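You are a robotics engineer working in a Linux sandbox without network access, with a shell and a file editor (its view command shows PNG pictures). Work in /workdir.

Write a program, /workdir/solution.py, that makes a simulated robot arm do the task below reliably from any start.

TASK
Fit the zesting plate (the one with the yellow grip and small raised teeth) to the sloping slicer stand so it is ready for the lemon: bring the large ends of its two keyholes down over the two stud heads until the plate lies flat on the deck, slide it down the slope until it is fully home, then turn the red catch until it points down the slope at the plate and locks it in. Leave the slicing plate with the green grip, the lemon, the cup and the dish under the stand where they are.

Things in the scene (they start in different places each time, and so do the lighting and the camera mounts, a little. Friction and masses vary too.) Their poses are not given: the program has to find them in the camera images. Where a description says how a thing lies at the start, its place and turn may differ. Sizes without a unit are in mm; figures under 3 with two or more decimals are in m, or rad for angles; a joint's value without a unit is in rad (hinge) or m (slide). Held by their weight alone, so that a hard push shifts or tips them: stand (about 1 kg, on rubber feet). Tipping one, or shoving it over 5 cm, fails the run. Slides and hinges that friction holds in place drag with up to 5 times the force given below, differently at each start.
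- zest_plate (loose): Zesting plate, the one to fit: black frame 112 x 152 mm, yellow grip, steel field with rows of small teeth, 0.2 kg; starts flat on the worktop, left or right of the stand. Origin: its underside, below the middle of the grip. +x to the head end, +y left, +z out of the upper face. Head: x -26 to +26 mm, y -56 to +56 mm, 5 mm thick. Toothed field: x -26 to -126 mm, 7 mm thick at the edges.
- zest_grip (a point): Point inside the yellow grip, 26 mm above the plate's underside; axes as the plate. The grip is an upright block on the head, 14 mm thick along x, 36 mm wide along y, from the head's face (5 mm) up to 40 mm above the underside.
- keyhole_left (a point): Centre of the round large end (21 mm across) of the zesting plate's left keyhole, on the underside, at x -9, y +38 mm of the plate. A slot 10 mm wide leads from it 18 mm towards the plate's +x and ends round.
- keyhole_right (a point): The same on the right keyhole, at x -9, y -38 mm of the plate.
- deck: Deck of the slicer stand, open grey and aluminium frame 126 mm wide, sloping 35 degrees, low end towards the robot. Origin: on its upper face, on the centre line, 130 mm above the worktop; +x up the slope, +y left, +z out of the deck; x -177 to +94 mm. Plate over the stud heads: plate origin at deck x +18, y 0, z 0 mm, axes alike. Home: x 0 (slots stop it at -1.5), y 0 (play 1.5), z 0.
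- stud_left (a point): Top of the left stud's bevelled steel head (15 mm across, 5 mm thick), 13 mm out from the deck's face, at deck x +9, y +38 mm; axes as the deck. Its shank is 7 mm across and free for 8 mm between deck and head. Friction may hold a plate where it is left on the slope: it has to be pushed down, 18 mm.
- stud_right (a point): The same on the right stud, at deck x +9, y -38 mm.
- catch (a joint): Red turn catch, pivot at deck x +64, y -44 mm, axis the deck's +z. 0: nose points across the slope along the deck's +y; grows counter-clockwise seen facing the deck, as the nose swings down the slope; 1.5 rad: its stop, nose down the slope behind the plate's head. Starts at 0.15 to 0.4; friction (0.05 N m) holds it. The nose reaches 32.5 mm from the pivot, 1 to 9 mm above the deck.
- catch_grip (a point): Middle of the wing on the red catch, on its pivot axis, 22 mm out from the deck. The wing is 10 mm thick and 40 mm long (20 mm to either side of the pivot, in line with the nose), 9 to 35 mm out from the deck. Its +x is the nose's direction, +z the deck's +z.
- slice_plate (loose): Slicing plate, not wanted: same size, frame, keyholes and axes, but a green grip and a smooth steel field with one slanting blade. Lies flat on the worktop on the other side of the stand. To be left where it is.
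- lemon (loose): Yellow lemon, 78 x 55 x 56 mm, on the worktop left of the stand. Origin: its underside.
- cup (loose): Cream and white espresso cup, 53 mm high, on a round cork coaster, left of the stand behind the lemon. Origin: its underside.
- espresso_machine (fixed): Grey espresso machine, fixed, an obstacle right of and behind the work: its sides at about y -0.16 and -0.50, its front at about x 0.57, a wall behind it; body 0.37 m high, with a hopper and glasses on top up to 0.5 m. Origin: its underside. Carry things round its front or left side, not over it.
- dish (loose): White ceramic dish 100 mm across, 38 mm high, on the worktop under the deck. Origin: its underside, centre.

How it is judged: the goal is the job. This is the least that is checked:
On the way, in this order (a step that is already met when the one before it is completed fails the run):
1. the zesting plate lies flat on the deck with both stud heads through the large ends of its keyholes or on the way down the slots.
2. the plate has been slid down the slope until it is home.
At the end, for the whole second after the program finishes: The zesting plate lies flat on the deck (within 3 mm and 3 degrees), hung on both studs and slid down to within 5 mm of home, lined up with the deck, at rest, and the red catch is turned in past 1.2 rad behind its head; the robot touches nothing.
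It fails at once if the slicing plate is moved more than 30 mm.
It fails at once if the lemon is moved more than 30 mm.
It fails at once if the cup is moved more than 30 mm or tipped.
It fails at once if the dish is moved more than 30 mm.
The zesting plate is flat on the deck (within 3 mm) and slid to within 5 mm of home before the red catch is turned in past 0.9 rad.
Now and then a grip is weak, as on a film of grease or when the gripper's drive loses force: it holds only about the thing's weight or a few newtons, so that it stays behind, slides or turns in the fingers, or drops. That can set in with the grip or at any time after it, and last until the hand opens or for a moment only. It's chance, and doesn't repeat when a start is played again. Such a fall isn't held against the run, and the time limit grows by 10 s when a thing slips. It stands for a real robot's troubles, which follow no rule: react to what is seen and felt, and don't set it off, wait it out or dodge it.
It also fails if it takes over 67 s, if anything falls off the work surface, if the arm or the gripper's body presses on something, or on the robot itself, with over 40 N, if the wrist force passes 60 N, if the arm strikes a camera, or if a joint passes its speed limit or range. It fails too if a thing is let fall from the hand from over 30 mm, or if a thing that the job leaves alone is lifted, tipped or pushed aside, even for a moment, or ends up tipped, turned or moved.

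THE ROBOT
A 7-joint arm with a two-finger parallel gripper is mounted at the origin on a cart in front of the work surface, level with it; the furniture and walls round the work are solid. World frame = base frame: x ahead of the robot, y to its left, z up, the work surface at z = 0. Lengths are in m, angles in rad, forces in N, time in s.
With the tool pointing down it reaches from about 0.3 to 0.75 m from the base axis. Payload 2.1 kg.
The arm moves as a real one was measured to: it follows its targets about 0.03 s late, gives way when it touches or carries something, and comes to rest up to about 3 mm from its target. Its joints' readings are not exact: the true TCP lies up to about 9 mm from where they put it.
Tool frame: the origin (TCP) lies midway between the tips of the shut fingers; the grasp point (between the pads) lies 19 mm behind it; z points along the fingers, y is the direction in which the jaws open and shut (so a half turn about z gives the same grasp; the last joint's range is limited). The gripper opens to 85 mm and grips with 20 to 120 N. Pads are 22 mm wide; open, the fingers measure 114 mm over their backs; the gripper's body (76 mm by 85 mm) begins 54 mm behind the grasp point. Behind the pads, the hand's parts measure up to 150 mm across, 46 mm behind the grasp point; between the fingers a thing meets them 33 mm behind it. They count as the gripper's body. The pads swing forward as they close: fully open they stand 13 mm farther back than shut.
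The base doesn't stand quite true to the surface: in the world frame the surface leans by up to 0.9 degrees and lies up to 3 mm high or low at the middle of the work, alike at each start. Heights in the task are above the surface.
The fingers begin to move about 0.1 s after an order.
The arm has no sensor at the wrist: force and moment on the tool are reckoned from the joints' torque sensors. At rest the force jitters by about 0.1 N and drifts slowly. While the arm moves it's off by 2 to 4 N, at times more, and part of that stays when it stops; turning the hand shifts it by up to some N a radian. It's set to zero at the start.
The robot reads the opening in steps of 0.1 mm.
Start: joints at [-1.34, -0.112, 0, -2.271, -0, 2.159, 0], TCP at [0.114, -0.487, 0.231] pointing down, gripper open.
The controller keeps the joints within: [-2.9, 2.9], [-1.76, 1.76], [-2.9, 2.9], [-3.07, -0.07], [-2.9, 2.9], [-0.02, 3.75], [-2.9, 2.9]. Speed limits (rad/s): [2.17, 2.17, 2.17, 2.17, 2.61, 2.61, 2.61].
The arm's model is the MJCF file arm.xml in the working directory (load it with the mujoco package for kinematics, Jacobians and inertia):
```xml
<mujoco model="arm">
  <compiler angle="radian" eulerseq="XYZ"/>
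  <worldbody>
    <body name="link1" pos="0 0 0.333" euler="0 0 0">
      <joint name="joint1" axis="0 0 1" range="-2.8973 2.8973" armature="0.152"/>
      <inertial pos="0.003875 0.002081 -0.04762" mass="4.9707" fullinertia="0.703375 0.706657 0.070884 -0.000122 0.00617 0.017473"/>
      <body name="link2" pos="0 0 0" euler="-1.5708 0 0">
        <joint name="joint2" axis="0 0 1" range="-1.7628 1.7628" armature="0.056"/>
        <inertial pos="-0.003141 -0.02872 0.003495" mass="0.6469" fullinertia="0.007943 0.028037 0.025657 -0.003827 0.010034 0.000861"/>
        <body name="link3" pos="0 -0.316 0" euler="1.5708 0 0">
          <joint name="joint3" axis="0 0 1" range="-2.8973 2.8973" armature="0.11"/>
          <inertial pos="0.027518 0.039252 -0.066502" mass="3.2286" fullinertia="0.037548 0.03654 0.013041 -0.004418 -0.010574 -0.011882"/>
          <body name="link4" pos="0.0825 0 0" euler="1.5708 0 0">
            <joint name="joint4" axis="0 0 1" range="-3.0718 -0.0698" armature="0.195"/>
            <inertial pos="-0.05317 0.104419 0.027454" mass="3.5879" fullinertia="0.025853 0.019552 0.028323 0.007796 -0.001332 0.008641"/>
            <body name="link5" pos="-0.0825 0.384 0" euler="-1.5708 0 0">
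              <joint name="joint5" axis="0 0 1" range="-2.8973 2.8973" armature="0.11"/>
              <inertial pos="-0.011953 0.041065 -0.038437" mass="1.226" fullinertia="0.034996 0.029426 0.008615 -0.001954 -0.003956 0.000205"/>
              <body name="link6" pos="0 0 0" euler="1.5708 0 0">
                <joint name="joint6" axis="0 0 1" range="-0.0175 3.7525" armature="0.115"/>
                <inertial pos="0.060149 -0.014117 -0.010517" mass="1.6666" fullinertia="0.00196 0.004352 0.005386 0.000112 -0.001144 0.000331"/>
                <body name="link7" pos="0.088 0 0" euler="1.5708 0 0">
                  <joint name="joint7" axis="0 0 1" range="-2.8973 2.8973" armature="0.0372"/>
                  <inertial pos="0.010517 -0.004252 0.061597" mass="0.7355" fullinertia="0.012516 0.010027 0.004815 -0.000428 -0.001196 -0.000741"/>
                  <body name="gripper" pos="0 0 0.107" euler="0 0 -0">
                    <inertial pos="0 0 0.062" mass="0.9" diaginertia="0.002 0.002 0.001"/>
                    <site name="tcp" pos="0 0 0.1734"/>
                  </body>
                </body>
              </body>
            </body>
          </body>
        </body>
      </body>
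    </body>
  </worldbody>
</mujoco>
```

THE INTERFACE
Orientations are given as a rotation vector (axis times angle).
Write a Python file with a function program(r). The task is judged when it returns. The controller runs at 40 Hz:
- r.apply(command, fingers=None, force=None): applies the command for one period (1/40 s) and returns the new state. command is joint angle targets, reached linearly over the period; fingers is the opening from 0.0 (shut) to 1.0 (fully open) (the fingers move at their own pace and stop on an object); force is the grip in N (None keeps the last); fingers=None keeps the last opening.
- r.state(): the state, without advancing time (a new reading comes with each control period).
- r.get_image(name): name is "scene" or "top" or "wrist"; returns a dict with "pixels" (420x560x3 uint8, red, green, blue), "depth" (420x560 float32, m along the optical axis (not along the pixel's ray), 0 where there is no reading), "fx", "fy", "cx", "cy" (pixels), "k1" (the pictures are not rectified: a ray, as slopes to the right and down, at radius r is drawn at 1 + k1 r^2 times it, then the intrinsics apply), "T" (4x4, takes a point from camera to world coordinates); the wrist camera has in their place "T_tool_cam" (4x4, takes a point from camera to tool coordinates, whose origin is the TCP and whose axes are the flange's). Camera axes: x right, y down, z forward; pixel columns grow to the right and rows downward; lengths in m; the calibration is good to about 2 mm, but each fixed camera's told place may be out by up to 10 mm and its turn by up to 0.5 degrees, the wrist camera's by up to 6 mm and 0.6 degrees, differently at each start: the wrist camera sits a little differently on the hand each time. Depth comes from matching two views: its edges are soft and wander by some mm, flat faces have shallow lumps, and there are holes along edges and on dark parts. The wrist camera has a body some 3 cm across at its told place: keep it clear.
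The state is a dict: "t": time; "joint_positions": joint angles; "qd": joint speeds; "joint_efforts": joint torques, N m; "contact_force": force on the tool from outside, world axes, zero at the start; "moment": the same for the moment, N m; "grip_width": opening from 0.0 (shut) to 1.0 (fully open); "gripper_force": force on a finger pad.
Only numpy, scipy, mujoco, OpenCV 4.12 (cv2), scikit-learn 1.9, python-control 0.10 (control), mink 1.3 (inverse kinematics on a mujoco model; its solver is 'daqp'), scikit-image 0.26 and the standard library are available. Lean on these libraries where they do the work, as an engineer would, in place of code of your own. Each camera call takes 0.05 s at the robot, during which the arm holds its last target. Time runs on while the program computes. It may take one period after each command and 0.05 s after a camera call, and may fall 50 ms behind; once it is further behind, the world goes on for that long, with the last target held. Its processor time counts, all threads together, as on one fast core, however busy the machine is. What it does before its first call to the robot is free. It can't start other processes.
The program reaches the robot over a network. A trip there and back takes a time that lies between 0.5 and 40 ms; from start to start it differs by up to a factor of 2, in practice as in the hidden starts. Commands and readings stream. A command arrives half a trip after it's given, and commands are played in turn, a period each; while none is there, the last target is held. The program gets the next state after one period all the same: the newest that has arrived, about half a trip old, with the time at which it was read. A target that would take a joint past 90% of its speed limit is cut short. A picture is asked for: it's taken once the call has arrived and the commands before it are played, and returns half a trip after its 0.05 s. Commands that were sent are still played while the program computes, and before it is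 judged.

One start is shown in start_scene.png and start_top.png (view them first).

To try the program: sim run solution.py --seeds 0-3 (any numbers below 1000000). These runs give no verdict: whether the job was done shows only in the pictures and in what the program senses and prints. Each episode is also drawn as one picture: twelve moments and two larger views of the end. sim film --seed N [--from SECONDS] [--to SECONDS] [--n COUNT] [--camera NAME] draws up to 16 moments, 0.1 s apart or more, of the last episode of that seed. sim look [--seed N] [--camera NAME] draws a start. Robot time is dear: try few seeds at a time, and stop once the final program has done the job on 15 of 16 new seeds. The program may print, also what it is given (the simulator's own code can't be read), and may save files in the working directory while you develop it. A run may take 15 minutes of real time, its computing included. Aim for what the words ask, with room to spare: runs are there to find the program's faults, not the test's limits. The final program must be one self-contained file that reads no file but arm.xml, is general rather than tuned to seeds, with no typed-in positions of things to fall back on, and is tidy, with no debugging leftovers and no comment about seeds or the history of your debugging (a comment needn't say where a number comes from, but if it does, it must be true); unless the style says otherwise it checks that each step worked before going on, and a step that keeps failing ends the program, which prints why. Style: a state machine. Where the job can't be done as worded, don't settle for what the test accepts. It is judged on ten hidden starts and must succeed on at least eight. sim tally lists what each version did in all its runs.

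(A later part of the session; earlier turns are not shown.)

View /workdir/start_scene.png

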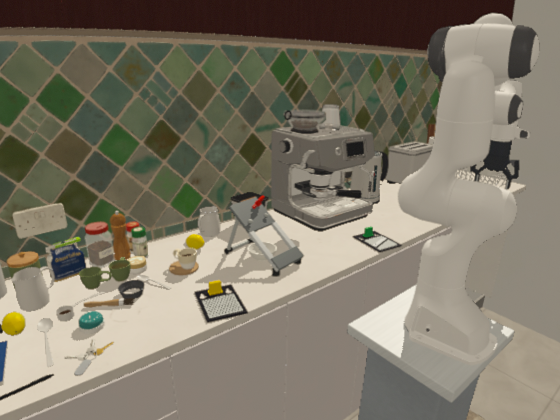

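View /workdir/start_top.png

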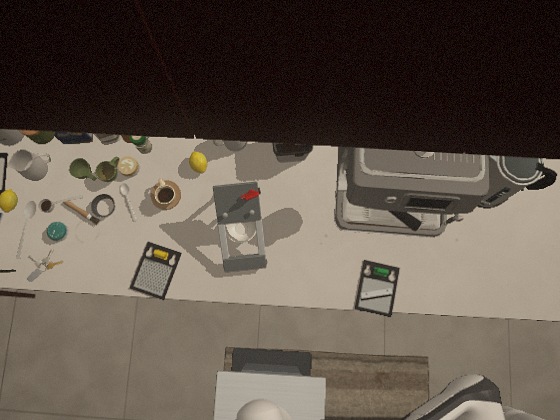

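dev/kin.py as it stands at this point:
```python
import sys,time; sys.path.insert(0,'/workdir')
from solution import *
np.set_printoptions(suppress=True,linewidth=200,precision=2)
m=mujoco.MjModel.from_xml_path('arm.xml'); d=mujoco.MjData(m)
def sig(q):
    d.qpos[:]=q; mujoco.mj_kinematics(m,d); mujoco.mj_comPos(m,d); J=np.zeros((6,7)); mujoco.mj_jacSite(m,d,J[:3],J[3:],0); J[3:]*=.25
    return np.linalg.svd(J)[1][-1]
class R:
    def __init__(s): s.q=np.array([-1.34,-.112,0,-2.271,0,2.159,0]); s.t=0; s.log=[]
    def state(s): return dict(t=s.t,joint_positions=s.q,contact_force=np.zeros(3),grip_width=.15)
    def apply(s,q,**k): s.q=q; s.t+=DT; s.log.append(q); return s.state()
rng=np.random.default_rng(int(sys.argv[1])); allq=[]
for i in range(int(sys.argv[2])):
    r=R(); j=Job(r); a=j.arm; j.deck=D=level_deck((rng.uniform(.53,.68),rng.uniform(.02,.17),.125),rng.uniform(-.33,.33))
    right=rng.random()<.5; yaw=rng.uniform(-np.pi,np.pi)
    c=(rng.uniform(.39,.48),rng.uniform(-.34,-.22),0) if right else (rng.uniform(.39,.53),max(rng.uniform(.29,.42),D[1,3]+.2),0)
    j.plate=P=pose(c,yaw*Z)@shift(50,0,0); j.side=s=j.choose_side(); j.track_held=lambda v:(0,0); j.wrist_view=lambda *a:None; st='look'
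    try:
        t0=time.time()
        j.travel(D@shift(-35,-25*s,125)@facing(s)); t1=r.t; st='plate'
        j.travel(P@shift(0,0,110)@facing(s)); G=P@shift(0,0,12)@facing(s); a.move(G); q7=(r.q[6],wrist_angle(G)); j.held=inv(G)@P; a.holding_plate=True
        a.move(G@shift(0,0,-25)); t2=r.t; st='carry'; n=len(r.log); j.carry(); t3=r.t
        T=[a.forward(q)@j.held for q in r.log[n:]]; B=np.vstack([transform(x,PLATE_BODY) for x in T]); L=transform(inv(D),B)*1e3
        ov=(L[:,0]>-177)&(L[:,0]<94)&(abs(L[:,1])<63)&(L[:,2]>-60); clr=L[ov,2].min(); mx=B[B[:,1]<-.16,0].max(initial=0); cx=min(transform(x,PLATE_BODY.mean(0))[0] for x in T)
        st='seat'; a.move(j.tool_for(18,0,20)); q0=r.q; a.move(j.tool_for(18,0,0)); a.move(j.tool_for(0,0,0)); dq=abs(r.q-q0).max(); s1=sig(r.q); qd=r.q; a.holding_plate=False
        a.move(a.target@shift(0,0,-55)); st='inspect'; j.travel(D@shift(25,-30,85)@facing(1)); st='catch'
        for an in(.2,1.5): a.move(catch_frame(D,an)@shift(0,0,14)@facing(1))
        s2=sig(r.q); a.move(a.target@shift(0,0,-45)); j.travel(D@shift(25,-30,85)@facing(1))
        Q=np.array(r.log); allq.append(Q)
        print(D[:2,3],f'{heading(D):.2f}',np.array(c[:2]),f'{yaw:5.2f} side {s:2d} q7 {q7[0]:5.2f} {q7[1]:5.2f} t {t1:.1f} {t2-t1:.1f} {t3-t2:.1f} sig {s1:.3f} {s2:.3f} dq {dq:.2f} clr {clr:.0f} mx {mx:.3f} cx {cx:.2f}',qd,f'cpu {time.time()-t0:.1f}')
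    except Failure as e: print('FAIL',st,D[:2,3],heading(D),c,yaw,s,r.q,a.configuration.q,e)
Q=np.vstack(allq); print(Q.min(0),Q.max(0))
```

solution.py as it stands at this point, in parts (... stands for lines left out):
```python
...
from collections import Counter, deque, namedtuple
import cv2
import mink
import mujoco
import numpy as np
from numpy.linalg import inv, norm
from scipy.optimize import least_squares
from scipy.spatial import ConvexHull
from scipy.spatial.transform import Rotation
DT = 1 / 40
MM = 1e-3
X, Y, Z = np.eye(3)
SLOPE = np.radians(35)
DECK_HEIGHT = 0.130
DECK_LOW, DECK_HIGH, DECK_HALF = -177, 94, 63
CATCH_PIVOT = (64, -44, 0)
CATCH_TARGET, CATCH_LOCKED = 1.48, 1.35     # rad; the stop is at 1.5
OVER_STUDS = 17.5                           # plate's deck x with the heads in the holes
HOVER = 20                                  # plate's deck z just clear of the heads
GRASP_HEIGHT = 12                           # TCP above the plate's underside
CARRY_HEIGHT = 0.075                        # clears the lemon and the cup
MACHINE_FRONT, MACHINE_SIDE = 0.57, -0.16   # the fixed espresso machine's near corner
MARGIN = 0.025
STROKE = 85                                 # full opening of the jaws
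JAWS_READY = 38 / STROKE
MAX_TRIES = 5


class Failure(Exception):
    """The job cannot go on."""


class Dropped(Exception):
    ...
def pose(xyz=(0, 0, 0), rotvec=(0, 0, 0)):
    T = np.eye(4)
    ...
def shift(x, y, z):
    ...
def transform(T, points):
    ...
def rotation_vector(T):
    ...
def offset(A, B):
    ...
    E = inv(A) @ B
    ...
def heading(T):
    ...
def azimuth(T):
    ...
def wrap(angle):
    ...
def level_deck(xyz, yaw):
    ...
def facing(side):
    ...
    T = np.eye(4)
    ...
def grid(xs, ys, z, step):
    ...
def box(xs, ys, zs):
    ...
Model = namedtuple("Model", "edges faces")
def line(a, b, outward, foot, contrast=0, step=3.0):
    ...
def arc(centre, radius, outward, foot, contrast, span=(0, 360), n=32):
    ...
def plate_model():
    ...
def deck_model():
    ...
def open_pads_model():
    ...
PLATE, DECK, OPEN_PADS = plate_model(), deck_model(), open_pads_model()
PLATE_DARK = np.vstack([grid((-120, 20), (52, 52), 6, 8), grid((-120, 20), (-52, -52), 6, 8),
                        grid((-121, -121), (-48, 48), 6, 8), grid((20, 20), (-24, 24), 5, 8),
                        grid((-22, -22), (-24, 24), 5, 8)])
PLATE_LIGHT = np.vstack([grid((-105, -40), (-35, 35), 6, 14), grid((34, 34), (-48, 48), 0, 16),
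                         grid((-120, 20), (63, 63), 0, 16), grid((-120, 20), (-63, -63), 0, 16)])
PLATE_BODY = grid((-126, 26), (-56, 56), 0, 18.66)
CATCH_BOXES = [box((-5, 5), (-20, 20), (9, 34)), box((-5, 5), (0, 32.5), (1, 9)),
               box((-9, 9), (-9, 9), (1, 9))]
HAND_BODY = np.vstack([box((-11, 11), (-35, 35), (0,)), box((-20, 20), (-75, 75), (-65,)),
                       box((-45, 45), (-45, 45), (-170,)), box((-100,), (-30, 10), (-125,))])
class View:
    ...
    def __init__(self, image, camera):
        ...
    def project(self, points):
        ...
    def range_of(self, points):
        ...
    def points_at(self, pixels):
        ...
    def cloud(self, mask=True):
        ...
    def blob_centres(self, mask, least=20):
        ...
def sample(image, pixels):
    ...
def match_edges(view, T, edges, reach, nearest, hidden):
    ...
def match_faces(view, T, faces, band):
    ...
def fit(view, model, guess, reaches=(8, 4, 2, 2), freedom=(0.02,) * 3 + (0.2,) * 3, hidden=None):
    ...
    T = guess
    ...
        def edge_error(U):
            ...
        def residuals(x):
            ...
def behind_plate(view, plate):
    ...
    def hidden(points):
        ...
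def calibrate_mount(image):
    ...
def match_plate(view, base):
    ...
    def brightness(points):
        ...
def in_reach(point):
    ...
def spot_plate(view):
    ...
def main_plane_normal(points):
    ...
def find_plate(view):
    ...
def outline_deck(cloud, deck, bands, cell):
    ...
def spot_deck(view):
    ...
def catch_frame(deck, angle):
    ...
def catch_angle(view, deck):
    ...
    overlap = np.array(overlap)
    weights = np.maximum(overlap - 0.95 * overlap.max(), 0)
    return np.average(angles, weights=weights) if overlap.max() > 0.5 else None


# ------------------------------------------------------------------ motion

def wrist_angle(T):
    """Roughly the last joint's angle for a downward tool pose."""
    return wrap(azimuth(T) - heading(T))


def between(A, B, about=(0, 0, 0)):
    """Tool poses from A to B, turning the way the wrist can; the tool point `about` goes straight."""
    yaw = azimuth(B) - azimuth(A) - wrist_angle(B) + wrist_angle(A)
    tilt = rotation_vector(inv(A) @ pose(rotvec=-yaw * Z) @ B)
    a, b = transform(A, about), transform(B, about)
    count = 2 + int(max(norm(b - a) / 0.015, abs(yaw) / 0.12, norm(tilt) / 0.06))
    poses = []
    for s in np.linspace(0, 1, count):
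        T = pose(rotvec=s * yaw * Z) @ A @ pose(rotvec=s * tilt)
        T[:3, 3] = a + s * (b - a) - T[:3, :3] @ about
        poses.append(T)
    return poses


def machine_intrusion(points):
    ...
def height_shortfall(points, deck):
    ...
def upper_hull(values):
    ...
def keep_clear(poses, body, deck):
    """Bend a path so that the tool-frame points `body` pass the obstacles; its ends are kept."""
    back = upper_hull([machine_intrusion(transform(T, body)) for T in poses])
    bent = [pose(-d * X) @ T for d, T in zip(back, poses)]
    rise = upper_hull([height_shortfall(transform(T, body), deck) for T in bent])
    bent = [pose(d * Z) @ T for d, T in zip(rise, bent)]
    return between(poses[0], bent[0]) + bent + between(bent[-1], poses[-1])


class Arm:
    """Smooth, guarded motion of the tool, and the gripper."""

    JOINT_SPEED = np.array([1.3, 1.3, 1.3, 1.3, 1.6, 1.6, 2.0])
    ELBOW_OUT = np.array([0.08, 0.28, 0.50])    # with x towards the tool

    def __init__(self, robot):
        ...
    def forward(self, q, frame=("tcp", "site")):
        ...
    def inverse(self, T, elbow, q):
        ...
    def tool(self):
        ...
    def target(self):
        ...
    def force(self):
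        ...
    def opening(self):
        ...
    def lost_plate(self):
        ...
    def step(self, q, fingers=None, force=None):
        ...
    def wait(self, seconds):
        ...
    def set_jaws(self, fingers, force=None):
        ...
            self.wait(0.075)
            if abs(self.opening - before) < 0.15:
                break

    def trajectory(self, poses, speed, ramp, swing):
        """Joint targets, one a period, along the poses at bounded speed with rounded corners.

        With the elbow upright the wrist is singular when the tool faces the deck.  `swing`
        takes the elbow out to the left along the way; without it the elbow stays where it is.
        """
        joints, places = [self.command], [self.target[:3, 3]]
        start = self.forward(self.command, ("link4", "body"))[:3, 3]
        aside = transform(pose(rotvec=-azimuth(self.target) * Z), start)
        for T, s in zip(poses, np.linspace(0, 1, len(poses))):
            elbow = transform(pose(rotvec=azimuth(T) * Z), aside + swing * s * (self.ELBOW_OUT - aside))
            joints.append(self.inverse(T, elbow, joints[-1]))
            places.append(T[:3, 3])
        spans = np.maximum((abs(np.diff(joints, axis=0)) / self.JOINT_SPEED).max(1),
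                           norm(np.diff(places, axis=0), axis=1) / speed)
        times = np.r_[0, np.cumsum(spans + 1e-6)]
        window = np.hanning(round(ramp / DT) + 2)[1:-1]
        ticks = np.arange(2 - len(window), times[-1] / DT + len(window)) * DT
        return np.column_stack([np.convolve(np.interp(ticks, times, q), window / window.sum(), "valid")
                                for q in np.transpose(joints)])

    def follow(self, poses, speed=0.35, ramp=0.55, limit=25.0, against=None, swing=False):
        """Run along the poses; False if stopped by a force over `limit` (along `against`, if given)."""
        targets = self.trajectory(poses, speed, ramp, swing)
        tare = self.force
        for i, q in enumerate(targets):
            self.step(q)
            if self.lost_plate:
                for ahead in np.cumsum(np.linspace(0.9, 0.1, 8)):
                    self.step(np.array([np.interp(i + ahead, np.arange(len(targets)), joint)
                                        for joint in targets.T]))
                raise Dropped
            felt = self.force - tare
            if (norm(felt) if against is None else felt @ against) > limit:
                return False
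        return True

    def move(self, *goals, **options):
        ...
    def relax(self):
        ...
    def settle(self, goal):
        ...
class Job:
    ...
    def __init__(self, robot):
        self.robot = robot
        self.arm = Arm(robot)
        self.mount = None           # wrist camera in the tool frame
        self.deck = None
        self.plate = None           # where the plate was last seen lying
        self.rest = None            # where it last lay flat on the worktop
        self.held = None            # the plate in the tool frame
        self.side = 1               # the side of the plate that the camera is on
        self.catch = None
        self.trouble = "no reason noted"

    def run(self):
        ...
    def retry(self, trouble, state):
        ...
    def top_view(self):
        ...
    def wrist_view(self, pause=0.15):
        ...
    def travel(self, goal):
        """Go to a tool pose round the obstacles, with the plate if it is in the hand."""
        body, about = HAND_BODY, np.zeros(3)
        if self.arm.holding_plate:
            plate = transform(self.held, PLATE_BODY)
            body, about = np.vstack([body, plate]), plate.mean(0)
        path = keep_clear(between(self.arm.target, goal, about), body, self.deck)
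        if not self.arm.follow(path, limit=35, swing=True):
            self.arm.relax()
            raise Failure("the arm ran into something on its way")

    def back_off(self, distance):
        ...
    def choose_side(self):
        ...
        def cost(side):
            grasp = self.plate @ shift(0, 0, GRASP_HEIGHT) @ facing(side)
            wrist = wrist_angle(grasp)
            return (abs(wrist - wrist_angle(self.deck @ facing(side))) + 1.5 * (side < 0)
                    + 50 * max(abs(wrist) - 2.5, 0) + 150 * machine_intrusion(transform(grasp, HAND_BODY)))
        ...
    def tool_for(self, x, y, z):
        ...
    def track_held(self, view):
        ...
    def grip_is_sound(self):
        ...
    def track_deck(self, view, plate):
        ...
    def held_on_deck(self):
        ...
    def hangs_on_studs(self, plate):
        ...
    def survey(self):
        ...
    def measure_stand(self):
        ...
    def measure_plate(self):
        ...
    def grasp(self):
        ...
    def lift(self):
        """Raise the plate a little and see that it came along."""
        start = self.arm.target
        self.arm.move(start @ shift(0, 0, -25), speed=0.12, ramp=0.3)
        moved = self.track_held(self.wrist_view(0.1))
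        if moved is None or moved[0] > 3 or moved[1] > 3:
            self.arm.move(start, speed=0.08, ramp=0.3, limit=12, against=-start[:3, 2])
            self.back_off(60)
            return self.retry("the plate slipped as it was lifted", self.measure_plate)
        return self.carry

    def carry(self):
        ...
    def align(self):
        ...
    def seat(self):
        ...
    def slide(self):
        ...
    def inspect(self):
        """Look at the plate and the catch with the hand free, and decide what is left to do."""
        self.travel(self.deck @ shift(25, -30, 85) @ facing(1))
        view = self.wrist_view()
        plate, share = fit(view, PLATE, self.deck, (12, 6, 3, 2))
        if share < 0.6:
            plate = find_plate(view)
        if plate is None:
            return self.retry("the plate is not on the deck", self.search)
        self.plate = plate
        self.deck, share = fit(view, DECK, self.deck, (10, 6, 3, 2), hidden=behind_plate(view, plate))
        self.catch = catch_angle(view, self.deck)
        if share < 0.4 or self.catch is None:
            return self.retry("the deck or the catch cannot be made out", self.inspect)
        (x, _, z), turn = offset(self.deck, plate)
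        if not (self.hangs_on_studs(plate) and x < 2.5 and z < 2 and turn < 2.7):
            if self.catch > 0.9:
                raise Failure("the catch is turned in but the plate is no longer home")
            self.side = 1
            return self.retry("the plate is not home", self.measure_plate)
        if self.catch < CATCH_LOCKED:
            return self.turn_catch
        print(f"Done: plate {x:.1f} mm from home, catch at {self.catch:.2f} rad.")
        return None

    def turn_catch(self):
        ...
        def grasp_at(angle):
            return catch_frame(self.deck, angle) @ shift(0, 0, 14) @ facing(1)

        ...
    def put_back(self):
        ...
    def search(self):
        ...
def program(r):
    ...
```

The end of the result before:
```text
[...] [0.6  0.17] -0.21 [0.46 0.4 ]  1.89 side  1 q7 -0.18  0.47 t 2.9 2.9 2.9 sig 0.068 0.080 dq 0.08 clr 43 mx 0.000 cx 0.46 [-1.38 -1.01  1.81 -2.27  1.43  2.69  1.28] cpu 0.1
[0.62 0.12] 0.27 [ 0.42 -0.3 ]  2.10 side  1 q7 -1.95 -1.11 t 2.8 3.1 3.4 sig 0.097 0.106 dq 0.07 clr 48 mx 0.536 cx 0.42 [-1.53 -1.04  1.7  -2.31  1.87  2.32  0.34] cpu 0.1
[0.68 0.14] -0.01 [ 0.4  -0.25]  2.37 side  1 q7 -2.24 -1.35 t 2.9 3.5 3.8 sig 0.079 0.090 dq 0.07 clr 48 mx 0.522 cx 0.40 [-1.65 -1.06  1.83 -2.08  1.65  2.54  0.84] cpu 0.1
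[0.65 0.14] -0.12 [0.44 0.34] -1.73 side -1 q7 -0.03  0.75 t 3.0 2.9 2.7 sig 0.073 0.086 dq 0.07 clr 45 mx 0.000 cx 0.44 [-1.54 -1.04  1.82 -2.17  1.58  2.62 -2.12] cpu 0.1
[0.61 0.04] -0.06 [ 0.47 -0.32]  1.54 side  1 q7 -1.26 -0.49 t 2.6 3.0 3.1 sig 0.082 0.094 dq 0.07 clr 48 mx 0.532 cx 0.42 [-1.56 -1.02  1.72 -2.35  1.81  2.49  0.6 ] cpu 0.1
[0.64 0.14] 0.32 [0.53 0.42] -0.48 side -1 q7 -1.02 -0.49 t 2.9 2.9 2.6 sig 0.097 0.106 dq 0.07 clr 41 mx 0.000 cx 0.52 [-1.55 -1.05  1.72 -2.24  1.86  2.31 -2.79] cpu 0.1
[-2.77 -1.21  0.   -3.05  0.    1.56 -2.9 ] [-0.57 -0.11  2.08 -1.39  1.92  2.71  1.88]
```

```bash
cd /workdir; cat > dev/t8.py <<'E'
import sys; sys.argv=['',0,0]
exec(open('dev/kin.py').read().split('rng=')[0])
for el in ([.08,.28,.5],[.1,.28,.45],[.12,.28,.42],[.12,.28,.38]):
  Arm.ELBOW_OUT=np.array(el); print(el)
  for x,y,yaw in((.53,.02,.33),(.68,.02,.33),(.6,.02,.1),(.53,.16,-.33)):
    r=R(); j=Job(r); j.deck=D=level_deck((x,y,.125),yaw); j.travel(D@shift(-35,25,125)@facing(1)); q=r.q; j.travel(D@shift(10,0,60)@facing(1)); j.arm.move(D@shift(0,0,10)@facing(1)); print('  ',round(q[6],2),r.q,round(sig(r.q),3),j.arm.forward(r.q,('link4','body'))[:3,3],j.arm.forward(r.q,('link5','body'))[:3,3])
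E
OMP_NUM_THREADS=1 python dev/t8.py
```

```text
[0.08, 0.28, 0.5]
   0.17 [-1.46 -1.07  1.52 -2.62  1.93  2.1   0.03] 0.112 [0.05 0.28 0.49] [0.34 0.05 0.36]
   0.17 [-1.89 -1.08  1.73 -2.13  1.87  2.15  0.16] 0.111 [0.17 0.24 0.47] [0.48 0.04 0.35]
   0.49 [-1.59 -1.04  1.66 -2.4   1.89  2.33  0.33] 0.096 [0.09 0.27 0.49] [0.4  0.08 0.35]
   1.94 [-1.14 -0.97  1.75 -2.48  1.32  2.75  1.54] 0.066 [-0.04  0.28  0.5 ] [0.31 0.24 0.31]
[0.1, 0.28, 0.45]
   0.19 [-1.47 -1.21  1.51 -2.63  1.98  1.98  0.08] 0.119 [0.05 0.3  0.45] [0.34 0.05 0.36]
   0.19 [-1.87 -1.2   1.68 -2.14  1.93  2.05  0.19] 0.118 [0.17 0.26 0.44] [0.48 0.04 0.35]
   0.51 [-1.58 -1.18  1.63 -2.41  1.94  2.21  0.38] 0.105 [0.09 0.29 0.45] [0.4  0.08 0.34]
   1.84 [-1.12 -1.11  1.72 -2.47  1.42  2.63  1.5 ] 0.074 [-0.05  0.29  0.46] [0.31 0.24 0.31]
[0.12, 0.28, 0.42]
   0.21 [-1.47 -1.32  1.51 -2.64  2.02  1.88  0.12] 0.12 [0.05 0.31 0.42] [0.34 0.05 0.36]
   0.22 [-1.86 -1.28  1.64 -2.15  1.98  1.98  0.21] 0.123 [0.17 0.27 0.42] [0.48 0.04 0.35]
   0.53 [-1.57 -1.28  1.61 -2.42  1.97  2.13  0.41] 0.111 [0.08 0.3  0.42] [0.4  0.08 0.34]
   1.78 [-1.1  -1.21  1.69 -2.47  1.48  2.54  1.49] 0.081 [-0.06  0.3   0.44] [0.31 0.24 0.31]
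[0.12, 0.28, 0.38]
   0.24 [-1.48 -1.47  1.51 -2.65  2.07  1.77  0.17] 0.116 [0.05 0.32 0.37] [0.33 0.04 0.35]
   0.25 [-1.85 -1.4   1.6  -2.16  2.04  1.88  0.25] 0.128 [0.17 0.28 0.38] [0.48 0.04 0.35]
   0.57 [-1.57 -1.42  1.58 -2.43  2.03  2.01  0.46] 0.119 [0.08 0.31 0.38] [0.39 0.08 0.34]
   1.73 [-1.09 -1.38  1.66 -2.46  1.57  2.38  1.48] 0.094 [-0.07  0.31  0.39] [0.31 0.24 0.31]
```

```bash
cd /workdir; python - <<'E'
s=open('solution.py').read()
def rep(a,b):
    global s
    assert a in s,a
    s=s.replace(a,b)
a=s.index('def wrist_angle(T):'); b=s.index('    tilt = rotation_vector(inv(A)')
s=s[:a]+'''def wrist_angle(T, side):
    """Roughly the last joint's angle for a downward tool pose, with the elbow out to `side`."""
    return wrap(azimuth(T) - heading(T) - ELBOW_TWIST * side)


def between(A, B, yaw=None, about=(0, 0, 0)):
    """Tool poses from A to B, turning by `yaw` (else the short way); tool point `about` goes straight."""
    if yaw is None:
        yaw = wrap(heading(B) - heading(A))
'''+s[b:]
rep('MAX_TRIES = 5','''ELBOW_OUT = np.array([0.08, 0.28, 0.50])    # the elbow swung aside, with x towards the tool
ELBOW_TWIST = 0.72                          # what that swing takes off the last joint
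MAX_TRIES = 5''')
rep('    ELBOW_OUT = np.array([0.08, 0.28, 0.50])    # with x towards the tool\n','')
rep('''        With the elbow upright the wrist is singular when the tool faces the deck.  `swing`
        takes the elbow out to the left along the way; without it the elbow stays where it is.
''','''        With the elbow upright the wrist is singular when the tool faces the deck.  `swing` takes
        the elbow out to the left (1) or right (-1) on the way; at 0 it stays as it is.
''')
rep('''        aside = transform(pose(rotvec=-azimuth(self.target) * Z), start)
''','''        start = transform(pose(rotvec=-azimuth(self.target) * Z), start)
        end = ELBOW_OUT * [1, swing, 1] if swing else start
''')
rep('aside + swing * s * (self.ELBOW_OUT - aside))','start + s * (end - start))')
rep('swing=False','swing=0')
rep('''        path = keep_clear(between(self.arm.target, goal, about), body, self.deck)
        if not self.arm.follow(path, limit=35, swing=True):''','''        start = self.arm.target
        yaw = (azimuth(goal) - wrist_angle(goal, self.side) - ELBOW_TWIST * self.side
               - (azimuth(start) - wrist_angle(start, self.elbow_side) - ELBOW_TWIST * self.elbow_side))
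        path = keep_clear(between(start, goal, yaw, about), body, self.deck)
        self.elbow_side = self.side
        if not self.arm.follow(path, limit=35, swing=self.side):''')
rep('''        self.catch = None
''','''        self.elbow_side = 0         # follows `side` with the next long move
        self.catch = None
''')
rep('''    back = upper_hull([machine_intrusion(transform(T, body)) for T in poses])
    bent = [pose(-d * X) @ T for d, T in zip(back, poses)]
''','''    places = np.array([T[:3, 3] for T in poses]) * [1, 1, 0]
    radii = norm(places, axis=1)
    out = np.maximum(min(radii[0], radii[-1], 0.48) / radii - 1, 0)
    bent = [pose(d * place) @ T for d, place, T in zip(out, places, poses)]
    back = upper_hull([machine_intrusion(transform(T, body)) for T in bent])
    bent = [pose(-d * X) @ T for d, T in zip(back, bent)]
''')
rep('pass the obstacles; its ends are kept."""','pass the obstacles and the robot\'s base."""')
rep('''            wrist = wrist_angle(grasp)
            return (abs(wrist - wrist_angle(self.deck @ facing(side))) + 1.5 * (side < 0)
                    + 50''','''            wrist = wrist_angle(grasp, side)
            return (abs(wrist - wrist_angle(self.deck @ facing(side), side)) + 2 * (side != self.side)
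                    + 50''')
rep('self.deck @ shift(25, -30, 85) @ facing(1)','self.deck @ shift(25, -20 - 20 * self.side, 90) @ facing(self.side)')
rep("            self.side = 1\n            return self.retry(\"the plate is not home\"","            return self.retry(\"the plate is not home\"")
rep('shift(0, 0, 14) @ facing(1)','shift(0, 0, 14) @ facing(self.side)')
open('solution.py','w').write(s)
s=open('dev/kin.py').read()
rep('shift(25,-30,85)@facing(1)','shift(25,-20-20*s,90)@facing(s)'); rep('facing(1)','facing(s)'); rep('wrist_angle(G)','wrist_angle(G,s)')
rep("        Q=np.array(r.log); allq.append(Q)\n","""        Q=np.array(r.log); allq.append(Q); H=np.vstack([transform(a.forward(q),HAND_BODY) for q in Q]); hx=H[H[:,1]<-.16,0].max(initial=0); lim=np.minimum(Q-m.jnt_range[:,0],m.jnt_range[:,1]-Q).min(0)
""")
rep("f'cpu {time.time()-t0:.1f}'","f'hx {hx:.3f} lim {lim.argmin()+1} {lim.min():.2f} v {abs(np.diff(Q,axis=0)).max()*40:.1f}'")
open('dev/kin.py','w').write(s)
E
OMP_NUM_THREADS=1 python dev/kin.py 1 300 > /tmp/k.txt; grep FAIL /tmp/k.txt; tail -1 /tmp/k.txt; grep "side -1" /tmp/k.txt | head -25; grep -c "side -1" /tmp/k.txt; grep -E "lim . 0\.(0|1)" /tmp/k.txt | head -20;  grep -E "hx 0.(58|59|6)" /tmp/k.txt | head
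```

```text
[-2.72 -1.24 -2.05 -2.9  -1.93  1.49 -2.61] [ 2.87 -0.11  2.09 -1.42  1.92  2.74  2.55]
[0.61 0.16] -0.23 [0.45 0.4 ] -1.18 side -1 q7  0.94  0.98 t 3.7 2.5 2.4 sig 0.120 0.117 dq 0.07 clr 43 mx 0.000 cx 0.45 [ 2.13 -1.01 -1.66 -2.28 -1.84  2.01  0.1 ] hx 0.493 lim 1 0.13 v 2.0
[0.67 0.03] 0.02 [ 0.45 -0.24] -2.75 side -1 q7  1.44  1.33 t 3.3 3.0 3.6 sig 0.088 0.090 dq 0.07 clr 48 mx 0.541 cx 0.42 [ 1.86 -1.   -1.78 -2.18 -1.8   2.43 -0.45] hx 0.549 lim 4 0.46 v 2.0
[0.67 0.14] 0.25 [0.5  0.34] -1.60 side -1 q7  1.26  1.28 t 3.5 2.9 3.0 sig 0.084 0.087 dq 0.07 clr 41 mx 0.000 cx 0.50 [ 2.07 -1.   -1.82 -2.13 -1.75  2.48 -0.56] hx 0.500 lim 1 0.14 v 2.0
[0.58 0.1 ] -0.20 [0.43 0.3 ] -1.61 side -1 q7  1.39  1.30 t 3.5 2.6 2.6 sig 0.116 0.113 dq 0.07 clr 41 mx 0.000 cx 0.43 [ 1.88 -1.02 -1.6  -2.43 -1.89  2.08  0.02] hx 0.497 lim 4 0.44 v 2.0
[0.55 0.05] -0.14 [ 0.44 -0.22] -1.17 side -1 q7 -0.17 -0.21 t 3.2 3.0 2.6 sig 0.107 0.107 dq 0.08 clr 40 mx 0.524 cx 0.42 [ 1.62 -1.04 -1.55 -2.57 -1.92  2.17 -0.1 ] hx 0.547 lim 4 0.27 v 2.0
[0.55 0.13] -0.21 [ 0.47 -0.29] -1.68 side -1 q7  0.17  0.19 t 3.6 3.5 3.2 sig 0.120 0.118 dq 0.07 clr 42 mx 0.530 cx 0.42 [ 1.9  -1.03 -1.55 -2.5  -1.88  2.01  0.1 ] hx 0.547 lim 4 0.41 v 2.0
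[0.68 0.11] 0.13 [0.45 0.41] -1.20 side -1 q7  0.97  1.02 t 3.5 2.8 2.9 sig 0.089 0.090 dq 0.07 clr 43 mx 0.000 cx 0.44 [ 2.04 -1.   -1.81 -2.12 -1.78  2.42 -0.45] hx 0.501 lim 1 0.03 v 2.0
[0.61 0.02] -0.00 [0.49 0.35] -1.35 side -1 q7  0.99  1.03 t 3.2 2.9 2.9 sig 0.092 0.093 dq 0.07 clr 42 mx 0.000 cx 0.49 [ 1.67 -1.01 -1.68 -2.39 -1.87  2.37 -0.36] hx 0.499 lim 1 0.17 v 2.0
[0.56 0.16] -0.32 [ 0.41 -0.24]  3.14 side -1 q7  1.87  1.72 t 3.7 3.3 3.9 sig 0.125 0.124 dq 0.07 clr 41 mx 0.511 cx 0.41 [ 2.06 -1.02 -1.58 -2.4  -1.83  1.91  0.23] hx 0.546 lim 4 0.54 v 2.0
[0.62 0.15] 0.15 [0.5  0.35] -1.33 side -1 q7  0.96  1.02 t 3.5 2.7 2.8 sig 0.094 0.094 dq 0.07 clr 39 mx 0.000 cx 0.50 [ 1.98 -1.01 -1.72 -2.28 -1.85  2.36 -0.34] hx 0.500 lim 1 0.13 v 2.0
[0.56 0.12] 0.05 [ 0.4  -0.28]  2.84 side -1 q7  2.10  1.95 t 3.5 3.3 4.2 sig 0.102 0.102 dq 0.07 clr 43 mx 0.519 cx 0.40 [ 1.78 -1.03 -1.59 -2.5  -1.91  2.25 -0.19] hx 0.545 lim 4 0.32 v 2.0
[0.55 0.13] -0.15 [ 0.41 -0.32] -2.85 side -1 q7  1.35  1.26 t 3.6 3.5 3.9 sig 0.116 0.114 dq 0.07 clr 43 mx 0.510 cx 0.41 [ 1.87 -1.03 -1.56 -2.5  -1.9   2.06  0.04] hx 0.545 lim 4 0.38 v 2.0
[0.67 0.02] -0.25 [ 0.44 -0.31] -2.55 side -1 q7  1.06  1.01 t 3.4 3.3 3.6 sig 0.106 0.104 dq 0.07 clr 48 mx 0.539 cx 0.42 [ 1.93 -1.   -1.75 -2.17 -1.84  2.21 -0.14] hx 0.549 lim 4 0.54 v 2.0
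[0.59 0.12] -0.23 [ 0.4  -0.31] -3.02 side -1 q7  1.54  1.42 t 3.6 3.5 4.0 sig 0.118 0.116 dq 0.07 clr 42 mx 0.512 cx 0.40 [ 1.98 -1.01 -1.62 -2.36 -1.87  2.05  0.06] hx 0.546 lim 4 0.50 v 2.0
[0.59 0.09] 0.25 [ 0.46 -0.33] -3.01 side -1 q7  1.51  1.47 t 3.3 3.3 4.0 sig 0.082 0.085 dq 0.08 clr 48 mx 0.547 cx 0.42 [ 1.74 -1.   -1.7  -2.4  -1.82  2.49 -0.56] hx 0.548 lim 4 0.35 v 2.0
[0.67 0.12] 0.13 [ 0.4  -0.22] -2.99 side -1 q7  1.72  1.55 t 3.5 3.2 3.9 sig 0.090 0.091 dq 0.07 clr 48 mx 0.526 cx 0.40 [ 2.03 -1.   -1.79 -2.15 -1.8   2.41 -0.42] hx 0.544 lim 4 0.47 v 2.0
[0.67 0.12] 0.06 [ 0.41 -0.32] -2.81 side -1 q7  1.30  1.21 t 3.5 3.5 4.0 sig 0.094 0.094 dq 0.07 clr 48 mx 0.533 cx 0.41 [ 2.05 -1.   -1.79 -2.14 -1.81  2.36 -0.35] hx 0.548 lim 4 0.49 v 2.0
[0.54 0.06] 0.05 [0.43 0.4 ] -1.46 side -1 q7  1.29  1.29 t 3.1 3.1 3.1 sig 0.094 0.096 dq 0.08 clr 42 mx 0.000 cx 0.43 [ 1.57 -1.03 -1.58 -2.58 -1.92  2.33 -0.3 ] hx 0.468 lim 1 0.11 v 2.0
[0.64 0.04] 0.20 [0.48 0.32] -2.02 side -1 q7  1.75  1.71 t 3.2 3.2 3.3 sig 0.078 0.084 dq 0.07 clr 41 mx 0.000 cx 0.48 [ 1.78 -1.   -1.78 -2.25 -1.75  2.54 -0.66] hx 0.501 lim 1 0.27 v 2.0
[0.6  0.08] 0.08 [ 0.43 -0.26] -2.51 side -1 q7  1.11  1.02 t 3.4 3.2 3.5 sig 0.093 0.093 dq 0.07 clr 48 mx 0.528 cx 0.42 [ 1.77 -1.01 -1.67 -2.39 -1.87  2.36 -0.35] hx 0.548 lim 4 0.38 v 2.0
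[0.57 0.16] 0.30 [0.49 0.36] -1.39 side -1 q7  1.06  1.10 t 3.5 2.9 3.0 sig 0.087 0.089 dq 0.07 clr 38 mx 0.000 cx 0.49 [ 1.87 -1.01 -1.68 -2.41 -1.86  2.43 -0.45] hx 0.503 lim 1 0.09 v 2.0
[0.58 0.1 ] -0.07 [ 0.41 -0.27]  2.98 side -1 q7  1.97  1.83 t 3.5 3.2 4.0 sig 0.107 0.105 dq 0.07 clr 43 mx 0.518 cx 0.41 [ 1.81 -1.02 -1.61 -2.45 -1.9   2.19 -0.12] hx 0.545 lim 4 0.38 v 2.0
[0.63 0.09] -0.06 [0.46 0.32] -1.20 side -1 q7  0.88  0.88 t 3.4 2.6 2.6 sig 0.101 0.100 dq 0.07 clr 43 mx 0.000 cx 0.46 [ 1.91 -1.01 -1.7  -2.28 -1.87  2.27 -0.21] hx 0.499 lim 1 0.31 v 2.0
[0.63 0.1 ] 0.24 [ 0.43 -0.32] -2.49 side -1 q7  0.95  0.89 t 3.4 3.4 3.8 sig 0.082 0.086 dq 0.07 clr 48 mx 0.538 cx 0.42 [ 1.87 -1.   -1.75 -2.28 -1.8   2.49 -0.55] hx 0.548 lim 4 0.40 v 2.0
[0.66 0.05] -0.22 [0.5  0.33] -2.15 side -1 q7  1.87  1.86 t 3.4 3.0 3.1 sig 0.108 0.105 dq 0.07 clr 44 mx 0.000 cx 0.50 [ 1.95 -1.01 -1.73 -2.2  -1.85  2.19 -0.12] hx 0.496 lim 1 0.25 v 2.0
73
[0.61 0.16] -0.23 [0.45 0.4 ] -1.18 side -1 q7  0.94  0.98 t 3.7 2.5 2.4 sig 0.120 0.117 dq 0.07 clr 43 mx 0.000 cx 0.45 [ 2.13 -1.01 -1.66 -2.28 -1.84  2.01  0.1 ] hx 0.493 lim 1 0.13 v 2.0
[0.67 0.14] 0.25 [0.5  0.34] -1.60 side -1 q7  1.26  1.28 t 3.5 2.9 3.0 sig 0.084 0.087 dq 0.07 clr 41 mx 0.000 cx 0.50 [ 2.07 -1.   -1.82 -2.13 -1.75  2.48 -0.56] hx 0.500 lim 1 0.14 v 2.0
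[0.68 0.11] 0.13 [0.45 0.41] -1.20 side -1 q7  0.97  1.02 t 3.5 2.8 2.9 sig 0.089 0.090 dq 0.07 clr 43 mx 0.000 cx 0.44 [ 2.04 -1.   -1.81 -2.12 -1.78  2.42 -0.45] hx 0.501 lim 1 0.03 v 2.0
[0.61 0.02] -0.00 [0.49 0.35] -1.35 side -1 q7  0.99  1.03 t 3.2 2.9 2.9 sig 0.092 0.093 dq 0.07 clr 42 mx 0.000 cx 0.49 [ 1.67 -1.01 -1.68 -2.39 -1.87  2.37 -0.36] hx 0.499 lim 1 0.17 v 2.0
[0.62 0.15] 0.15 [0.5  0.35] -1.33 side -1 q7  0.96  1.02 t 3.5 2.7 2.8 sig 0.094 0.094 dq 0.07 clr 39 mx 0.000 cx 0.50 [ 1.98 -1.01 -1.72 -2.28 -1.85  2.36 -0.34] hx 0.500 lim 1 0.13 v 2.0
[0.54 0.06] 0.05 [0.43 0.4 ] -1.46 side -1 q7  1.29  1.29 t 3.1 3.1 3.1 sig 0.094 0.096 dq 0.08 clr 42 mx 0.000 cx 0.43 [ 1.57 -1.03 -1.58 -2.58 -1.92  2.33 -0.3 ] hx 0.468 lim 1 0.11 v 2.0
[0.57 0.16] 0.30 [0.49 0.36] -1.39 side -1 q7  1.06  1.10 t 3.5 2.9 3.0 sig 0.087 0.089 dq 0.07 clr 38 mx 0.000 cx 0.49 [ 1.87 -1.01 -1.68 -2.41 -1.86  2.43 -0.45] hx 0.503 lim 1 0.09 v 2.0
[0.54 0.03] -0.19 [0.51 0.3 ]  1.42 side  1 q7  0.09  0.02 t 2.6 3.0 2.8 sig 0.069 0.087 dq 0.10 clr 41 mx 0.000 cx 0.47 [-1.31 -0.97  1.65 -2.57  1.79  2.62  0.75] hx 0.449 lim 4 0.18 v 2.0
[0.53 0.06] 0.19 [ 0.42 -0.28] -2.10 side  1 q7  2.18  2.27 t 2.6 3.2 3.2 sig 0.094 0.108 dq 0.09 clr 43 mx 0.524 cx 0.42 [-1.31 -1.02  1.56 -2.6   1.92  2.33  0.29] hx 0.546 lim 4 0.19 v 2.0
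[0.65 0.07] 0.09 [ 0.41 -0.33] -1.80 side  1 q7  1.84  1.88 t 2.9 3.3 3.4 sig 0.090 0.100 dq 0.07 clr 48 mx 0.540 cx 0.40 [-1.67 -1.05  1.75 -2.22  1.82  2.4   0.49] hx 0.549 lim 1 0.19 v 2.0
[0.58 0.12] -0.19 [ 0.41 -0.34] -0.73 side  1 q7  0.89  0.89 t 3.1 3.5 2.2 sig 0.066 0.081 dq 0.08 clr 43 mx 0.531 cx 0.41 [-1.34 -0.99  1.76 -2.38  1.59  2.68  1.06] hx 0.546 lim 1 0.18 v 2.0
[0.54 0.04] 0.20 [0.49 0.31] -1.79 side -1 q7  1.46  1.44 t 2.9 3.2 3.3 sig 0.080 0.086 dq 0.09 clr 39 mx 0.000 cx 0.47 [ 1.46 -1.01 -1.61 -2.58 -1.87  2.5  -0.56] hx 0.453 lim 4 0.18 v 2.0
[0.54 0.04] 0.01 [ 0.46 -0.24] -1.35 side -1 q7 -0.03 -0.05 t 3.0 3.0 2.7 sig 0.094 0.096 dq 0.08 clr 41 mx 0.530 cx 0.42 [ 1.5  -1.03 -1.57 -2.6  -1.92  2.33 -0.31] hx 0.546 lim 4 0.19 v 2.0
[0.66 0.17] 0.30 [0.48 0.37] -1.22 side -1 q7  0.90  0.95 t 3.6 2.7 2.8 sig 0.083 0.086 dq 0.07 clr 41 mx 0.000 cx 0.48 [ 2.11 -1.   -1.82 -2.12 -1.74  2.49 -0.57] hx 0.501 lim 1 0.09 v 2.0
[0.53 0.07] 0.17 [ 0.47 -0.3 ] -0.87 side -1 q7 -0.64 -0.57 t 3.0 3.2 2.7 sig 0.086 0.090 dq 0.09 clr 43 mx 0.556 cx 0.42 [ 1.52 -1.02 -1.59 -2.6  -1.9   2.42 -0.44] hx 0.563 lim 4 0.17 v 2.0
[0.55 0.16] 0.28 [0.46 0.36] -1.71 side -1 q7  1.48  1.45 t 3.5 3.0 3.1 sig 0.089 0.091 dq 0.08 clr 40 mx 0.000 cx 0.45 [ 1.81 -1.01 -1.64 -2.48 -1.88  2.4  -0.41] hx 0.499 lim 1 0.17 v 2.0
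[0.58 0.12] 0.01 [0.47 0.39] -1.54 side -1 q7  1.28  1.32 t 3.5 2.8 2.9 sig 0.103 0.102 dq 0.07 clr 41 mx 0.000 cx 0.47 [ 1.84 -1.02 -1.63 -2.43 -1.9   2.24 -0.18] hx 0.500 lim 1 0.08 v 2.0
[0.58 0.12] -0.19 [0.48 0.37] -1.13 side -1 q7  0.80  0.85 t 3.6 2.6 2.5 sig 0.117 0.114 dq 0.07 clr 42 mx 0.000 cx 0.48 [ 1.93 -1.02 -1.6  -2.41 -1.88  2.06  0.04] hx 0.496 lim 1 0.18 v 2.0
[0.68 0.07] -0.21 [0.53 0.36] -2.08 side -1 q7  1.74  1.80 t 3.5 2.9 3.1 sig 0.107 0.104 dq 0.07 clr 44 mx 0.000 cx 0.53 [ 2.04 -1.   -1.76 -2.13 -1.83  2.2  -0.13] hx 0.496 lim 1 0.09 v 2.0
[0.54 0.08] -0.01 [0.49 0.35]  0.60 side  1 q7  0.98  0.87 t 2.7 3.0 2.4 sig 0.076 0.092 dq 0.10 clr 40 mx 0.000 cx 0.47 [-1.25 -0.99  1.63 -2.56  1.84  2.54  0.61] hx 0.459 lim 4 0.19 v 2.0
[0.54 0.09] -0.19 [ 0.46 -0.3 ]  0.04 side  1 q7  0.30  0.28 t 2.8 3.4 1.9 sig 0.064 0.081 dq 0.10 clr 42 mx 0.536 cx 0.43 [-1.24 -0.97  1.7  -2.52  1.68  2.68  0.96] hx 0.587 lim 4 0.24 v 2.0
[0.61 0.1 ] -0.00 [ 0.48 -0.29]  0.48 side  1 q7 -0.09 -0.09 t 3.0 3.1 1.9 sig 0.079 0.092 dq 0.07 clr 46 mx 0.568 cx 0.43 [-1.48 -1.02  1.74 -2.32  1.77  2.53  0.68] hx 0.598 lim 4 0.37 v 2.0
[0.56 0.11] 0.02 [ 0.46 -0.31]  0.51 side  1 q7 -0.17 -0.17 t 2.9 3.3 1.9 sig 0.077 0.092 dq 0.09 clr 44 mx 0.554 cx 0.43 [-1.31 -1.    1.68 -2.47  1.81  2.54  0.64] hx 0.583 lim 4 0.29 v 2.0
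[0.68 0.15] -0.32 [ 0.47 -0.28]  0.56 side  1 q7 -0.18 -0.17 t 3.2 3.4 3.2 sig 0.077 0.085 dq 0.07 clr 44 mx 0.562 cx 0.42 [-1.62 -1.05  1.88 -2.06  1.26  2.67  1.49] hx 0.587 lim 4 0.40 v 2.0
[0.57 0.16] 0.10 [ 0.46 -0.25]  0.11 side  1 q7  0.28  0.30 t 3.1 3.2 1.9 sig 0.078 0.092 dq 0.08 clr 44 mx 0.539 cx 0.42 [-1.29 -1.01  1.71 -2.4   1.79  2.54  0.66] hx 0.587 lim 4 0.35 v 2.0
[0.56 0.06] 0.13 [ 0.46 -0.26]  0.38 side  1 q7  0.01  0.03 t 2.7 3.0 1.6 sig 0.092 0.105 dq 0.08 clr 44 mx 0.551 cx 0.43 [-1.4  -1.02  1.61 -2.53  1.91  2.36  0.34] hx 0.587 lim 4 0.26 v 2.0
[0.66 0.15] 0.32 [ 0.48 -0.26] -0.20 side  1 q7  0.60  0.58 t 3.1 3.3 2.1 sig 0.097 0.104 dq 0.07 clr 48 mx 0.562 cx 0.43 [-1.62 -1.06  1.76 -2.15  1.83  2.32  0.39] hx 0.607 lim 1 0.38 v 2.0
[0.65 0.03] -0.09 [ 0.47 -0.3 ]  0.61 side  1 q7 -0.25 -0.25 t 2.8 3.0 2.8 sig 0.082 0.094 dq 0.07 clr 48 mx 0.564 cx 0.42 [-1.69 -1.04  1.77 -2.23  1.76  2.5   0.67] hx 0.586 lim 1 0.37 v 2.0
[0.61 0.06] 0.13 [ 0.46 -0.23]  0.07 side  1 q7  0.33  0.35 t 2.8 2.9 1.7 sig 0.093 0.103 dq 0.07 clr 48 mx 0.537 cx 0.43 [-1.56 -1.03  1.68 -2.36  1.87  2.37  0.39] hx 0.586 lim 4 0.38 v 2.0
```

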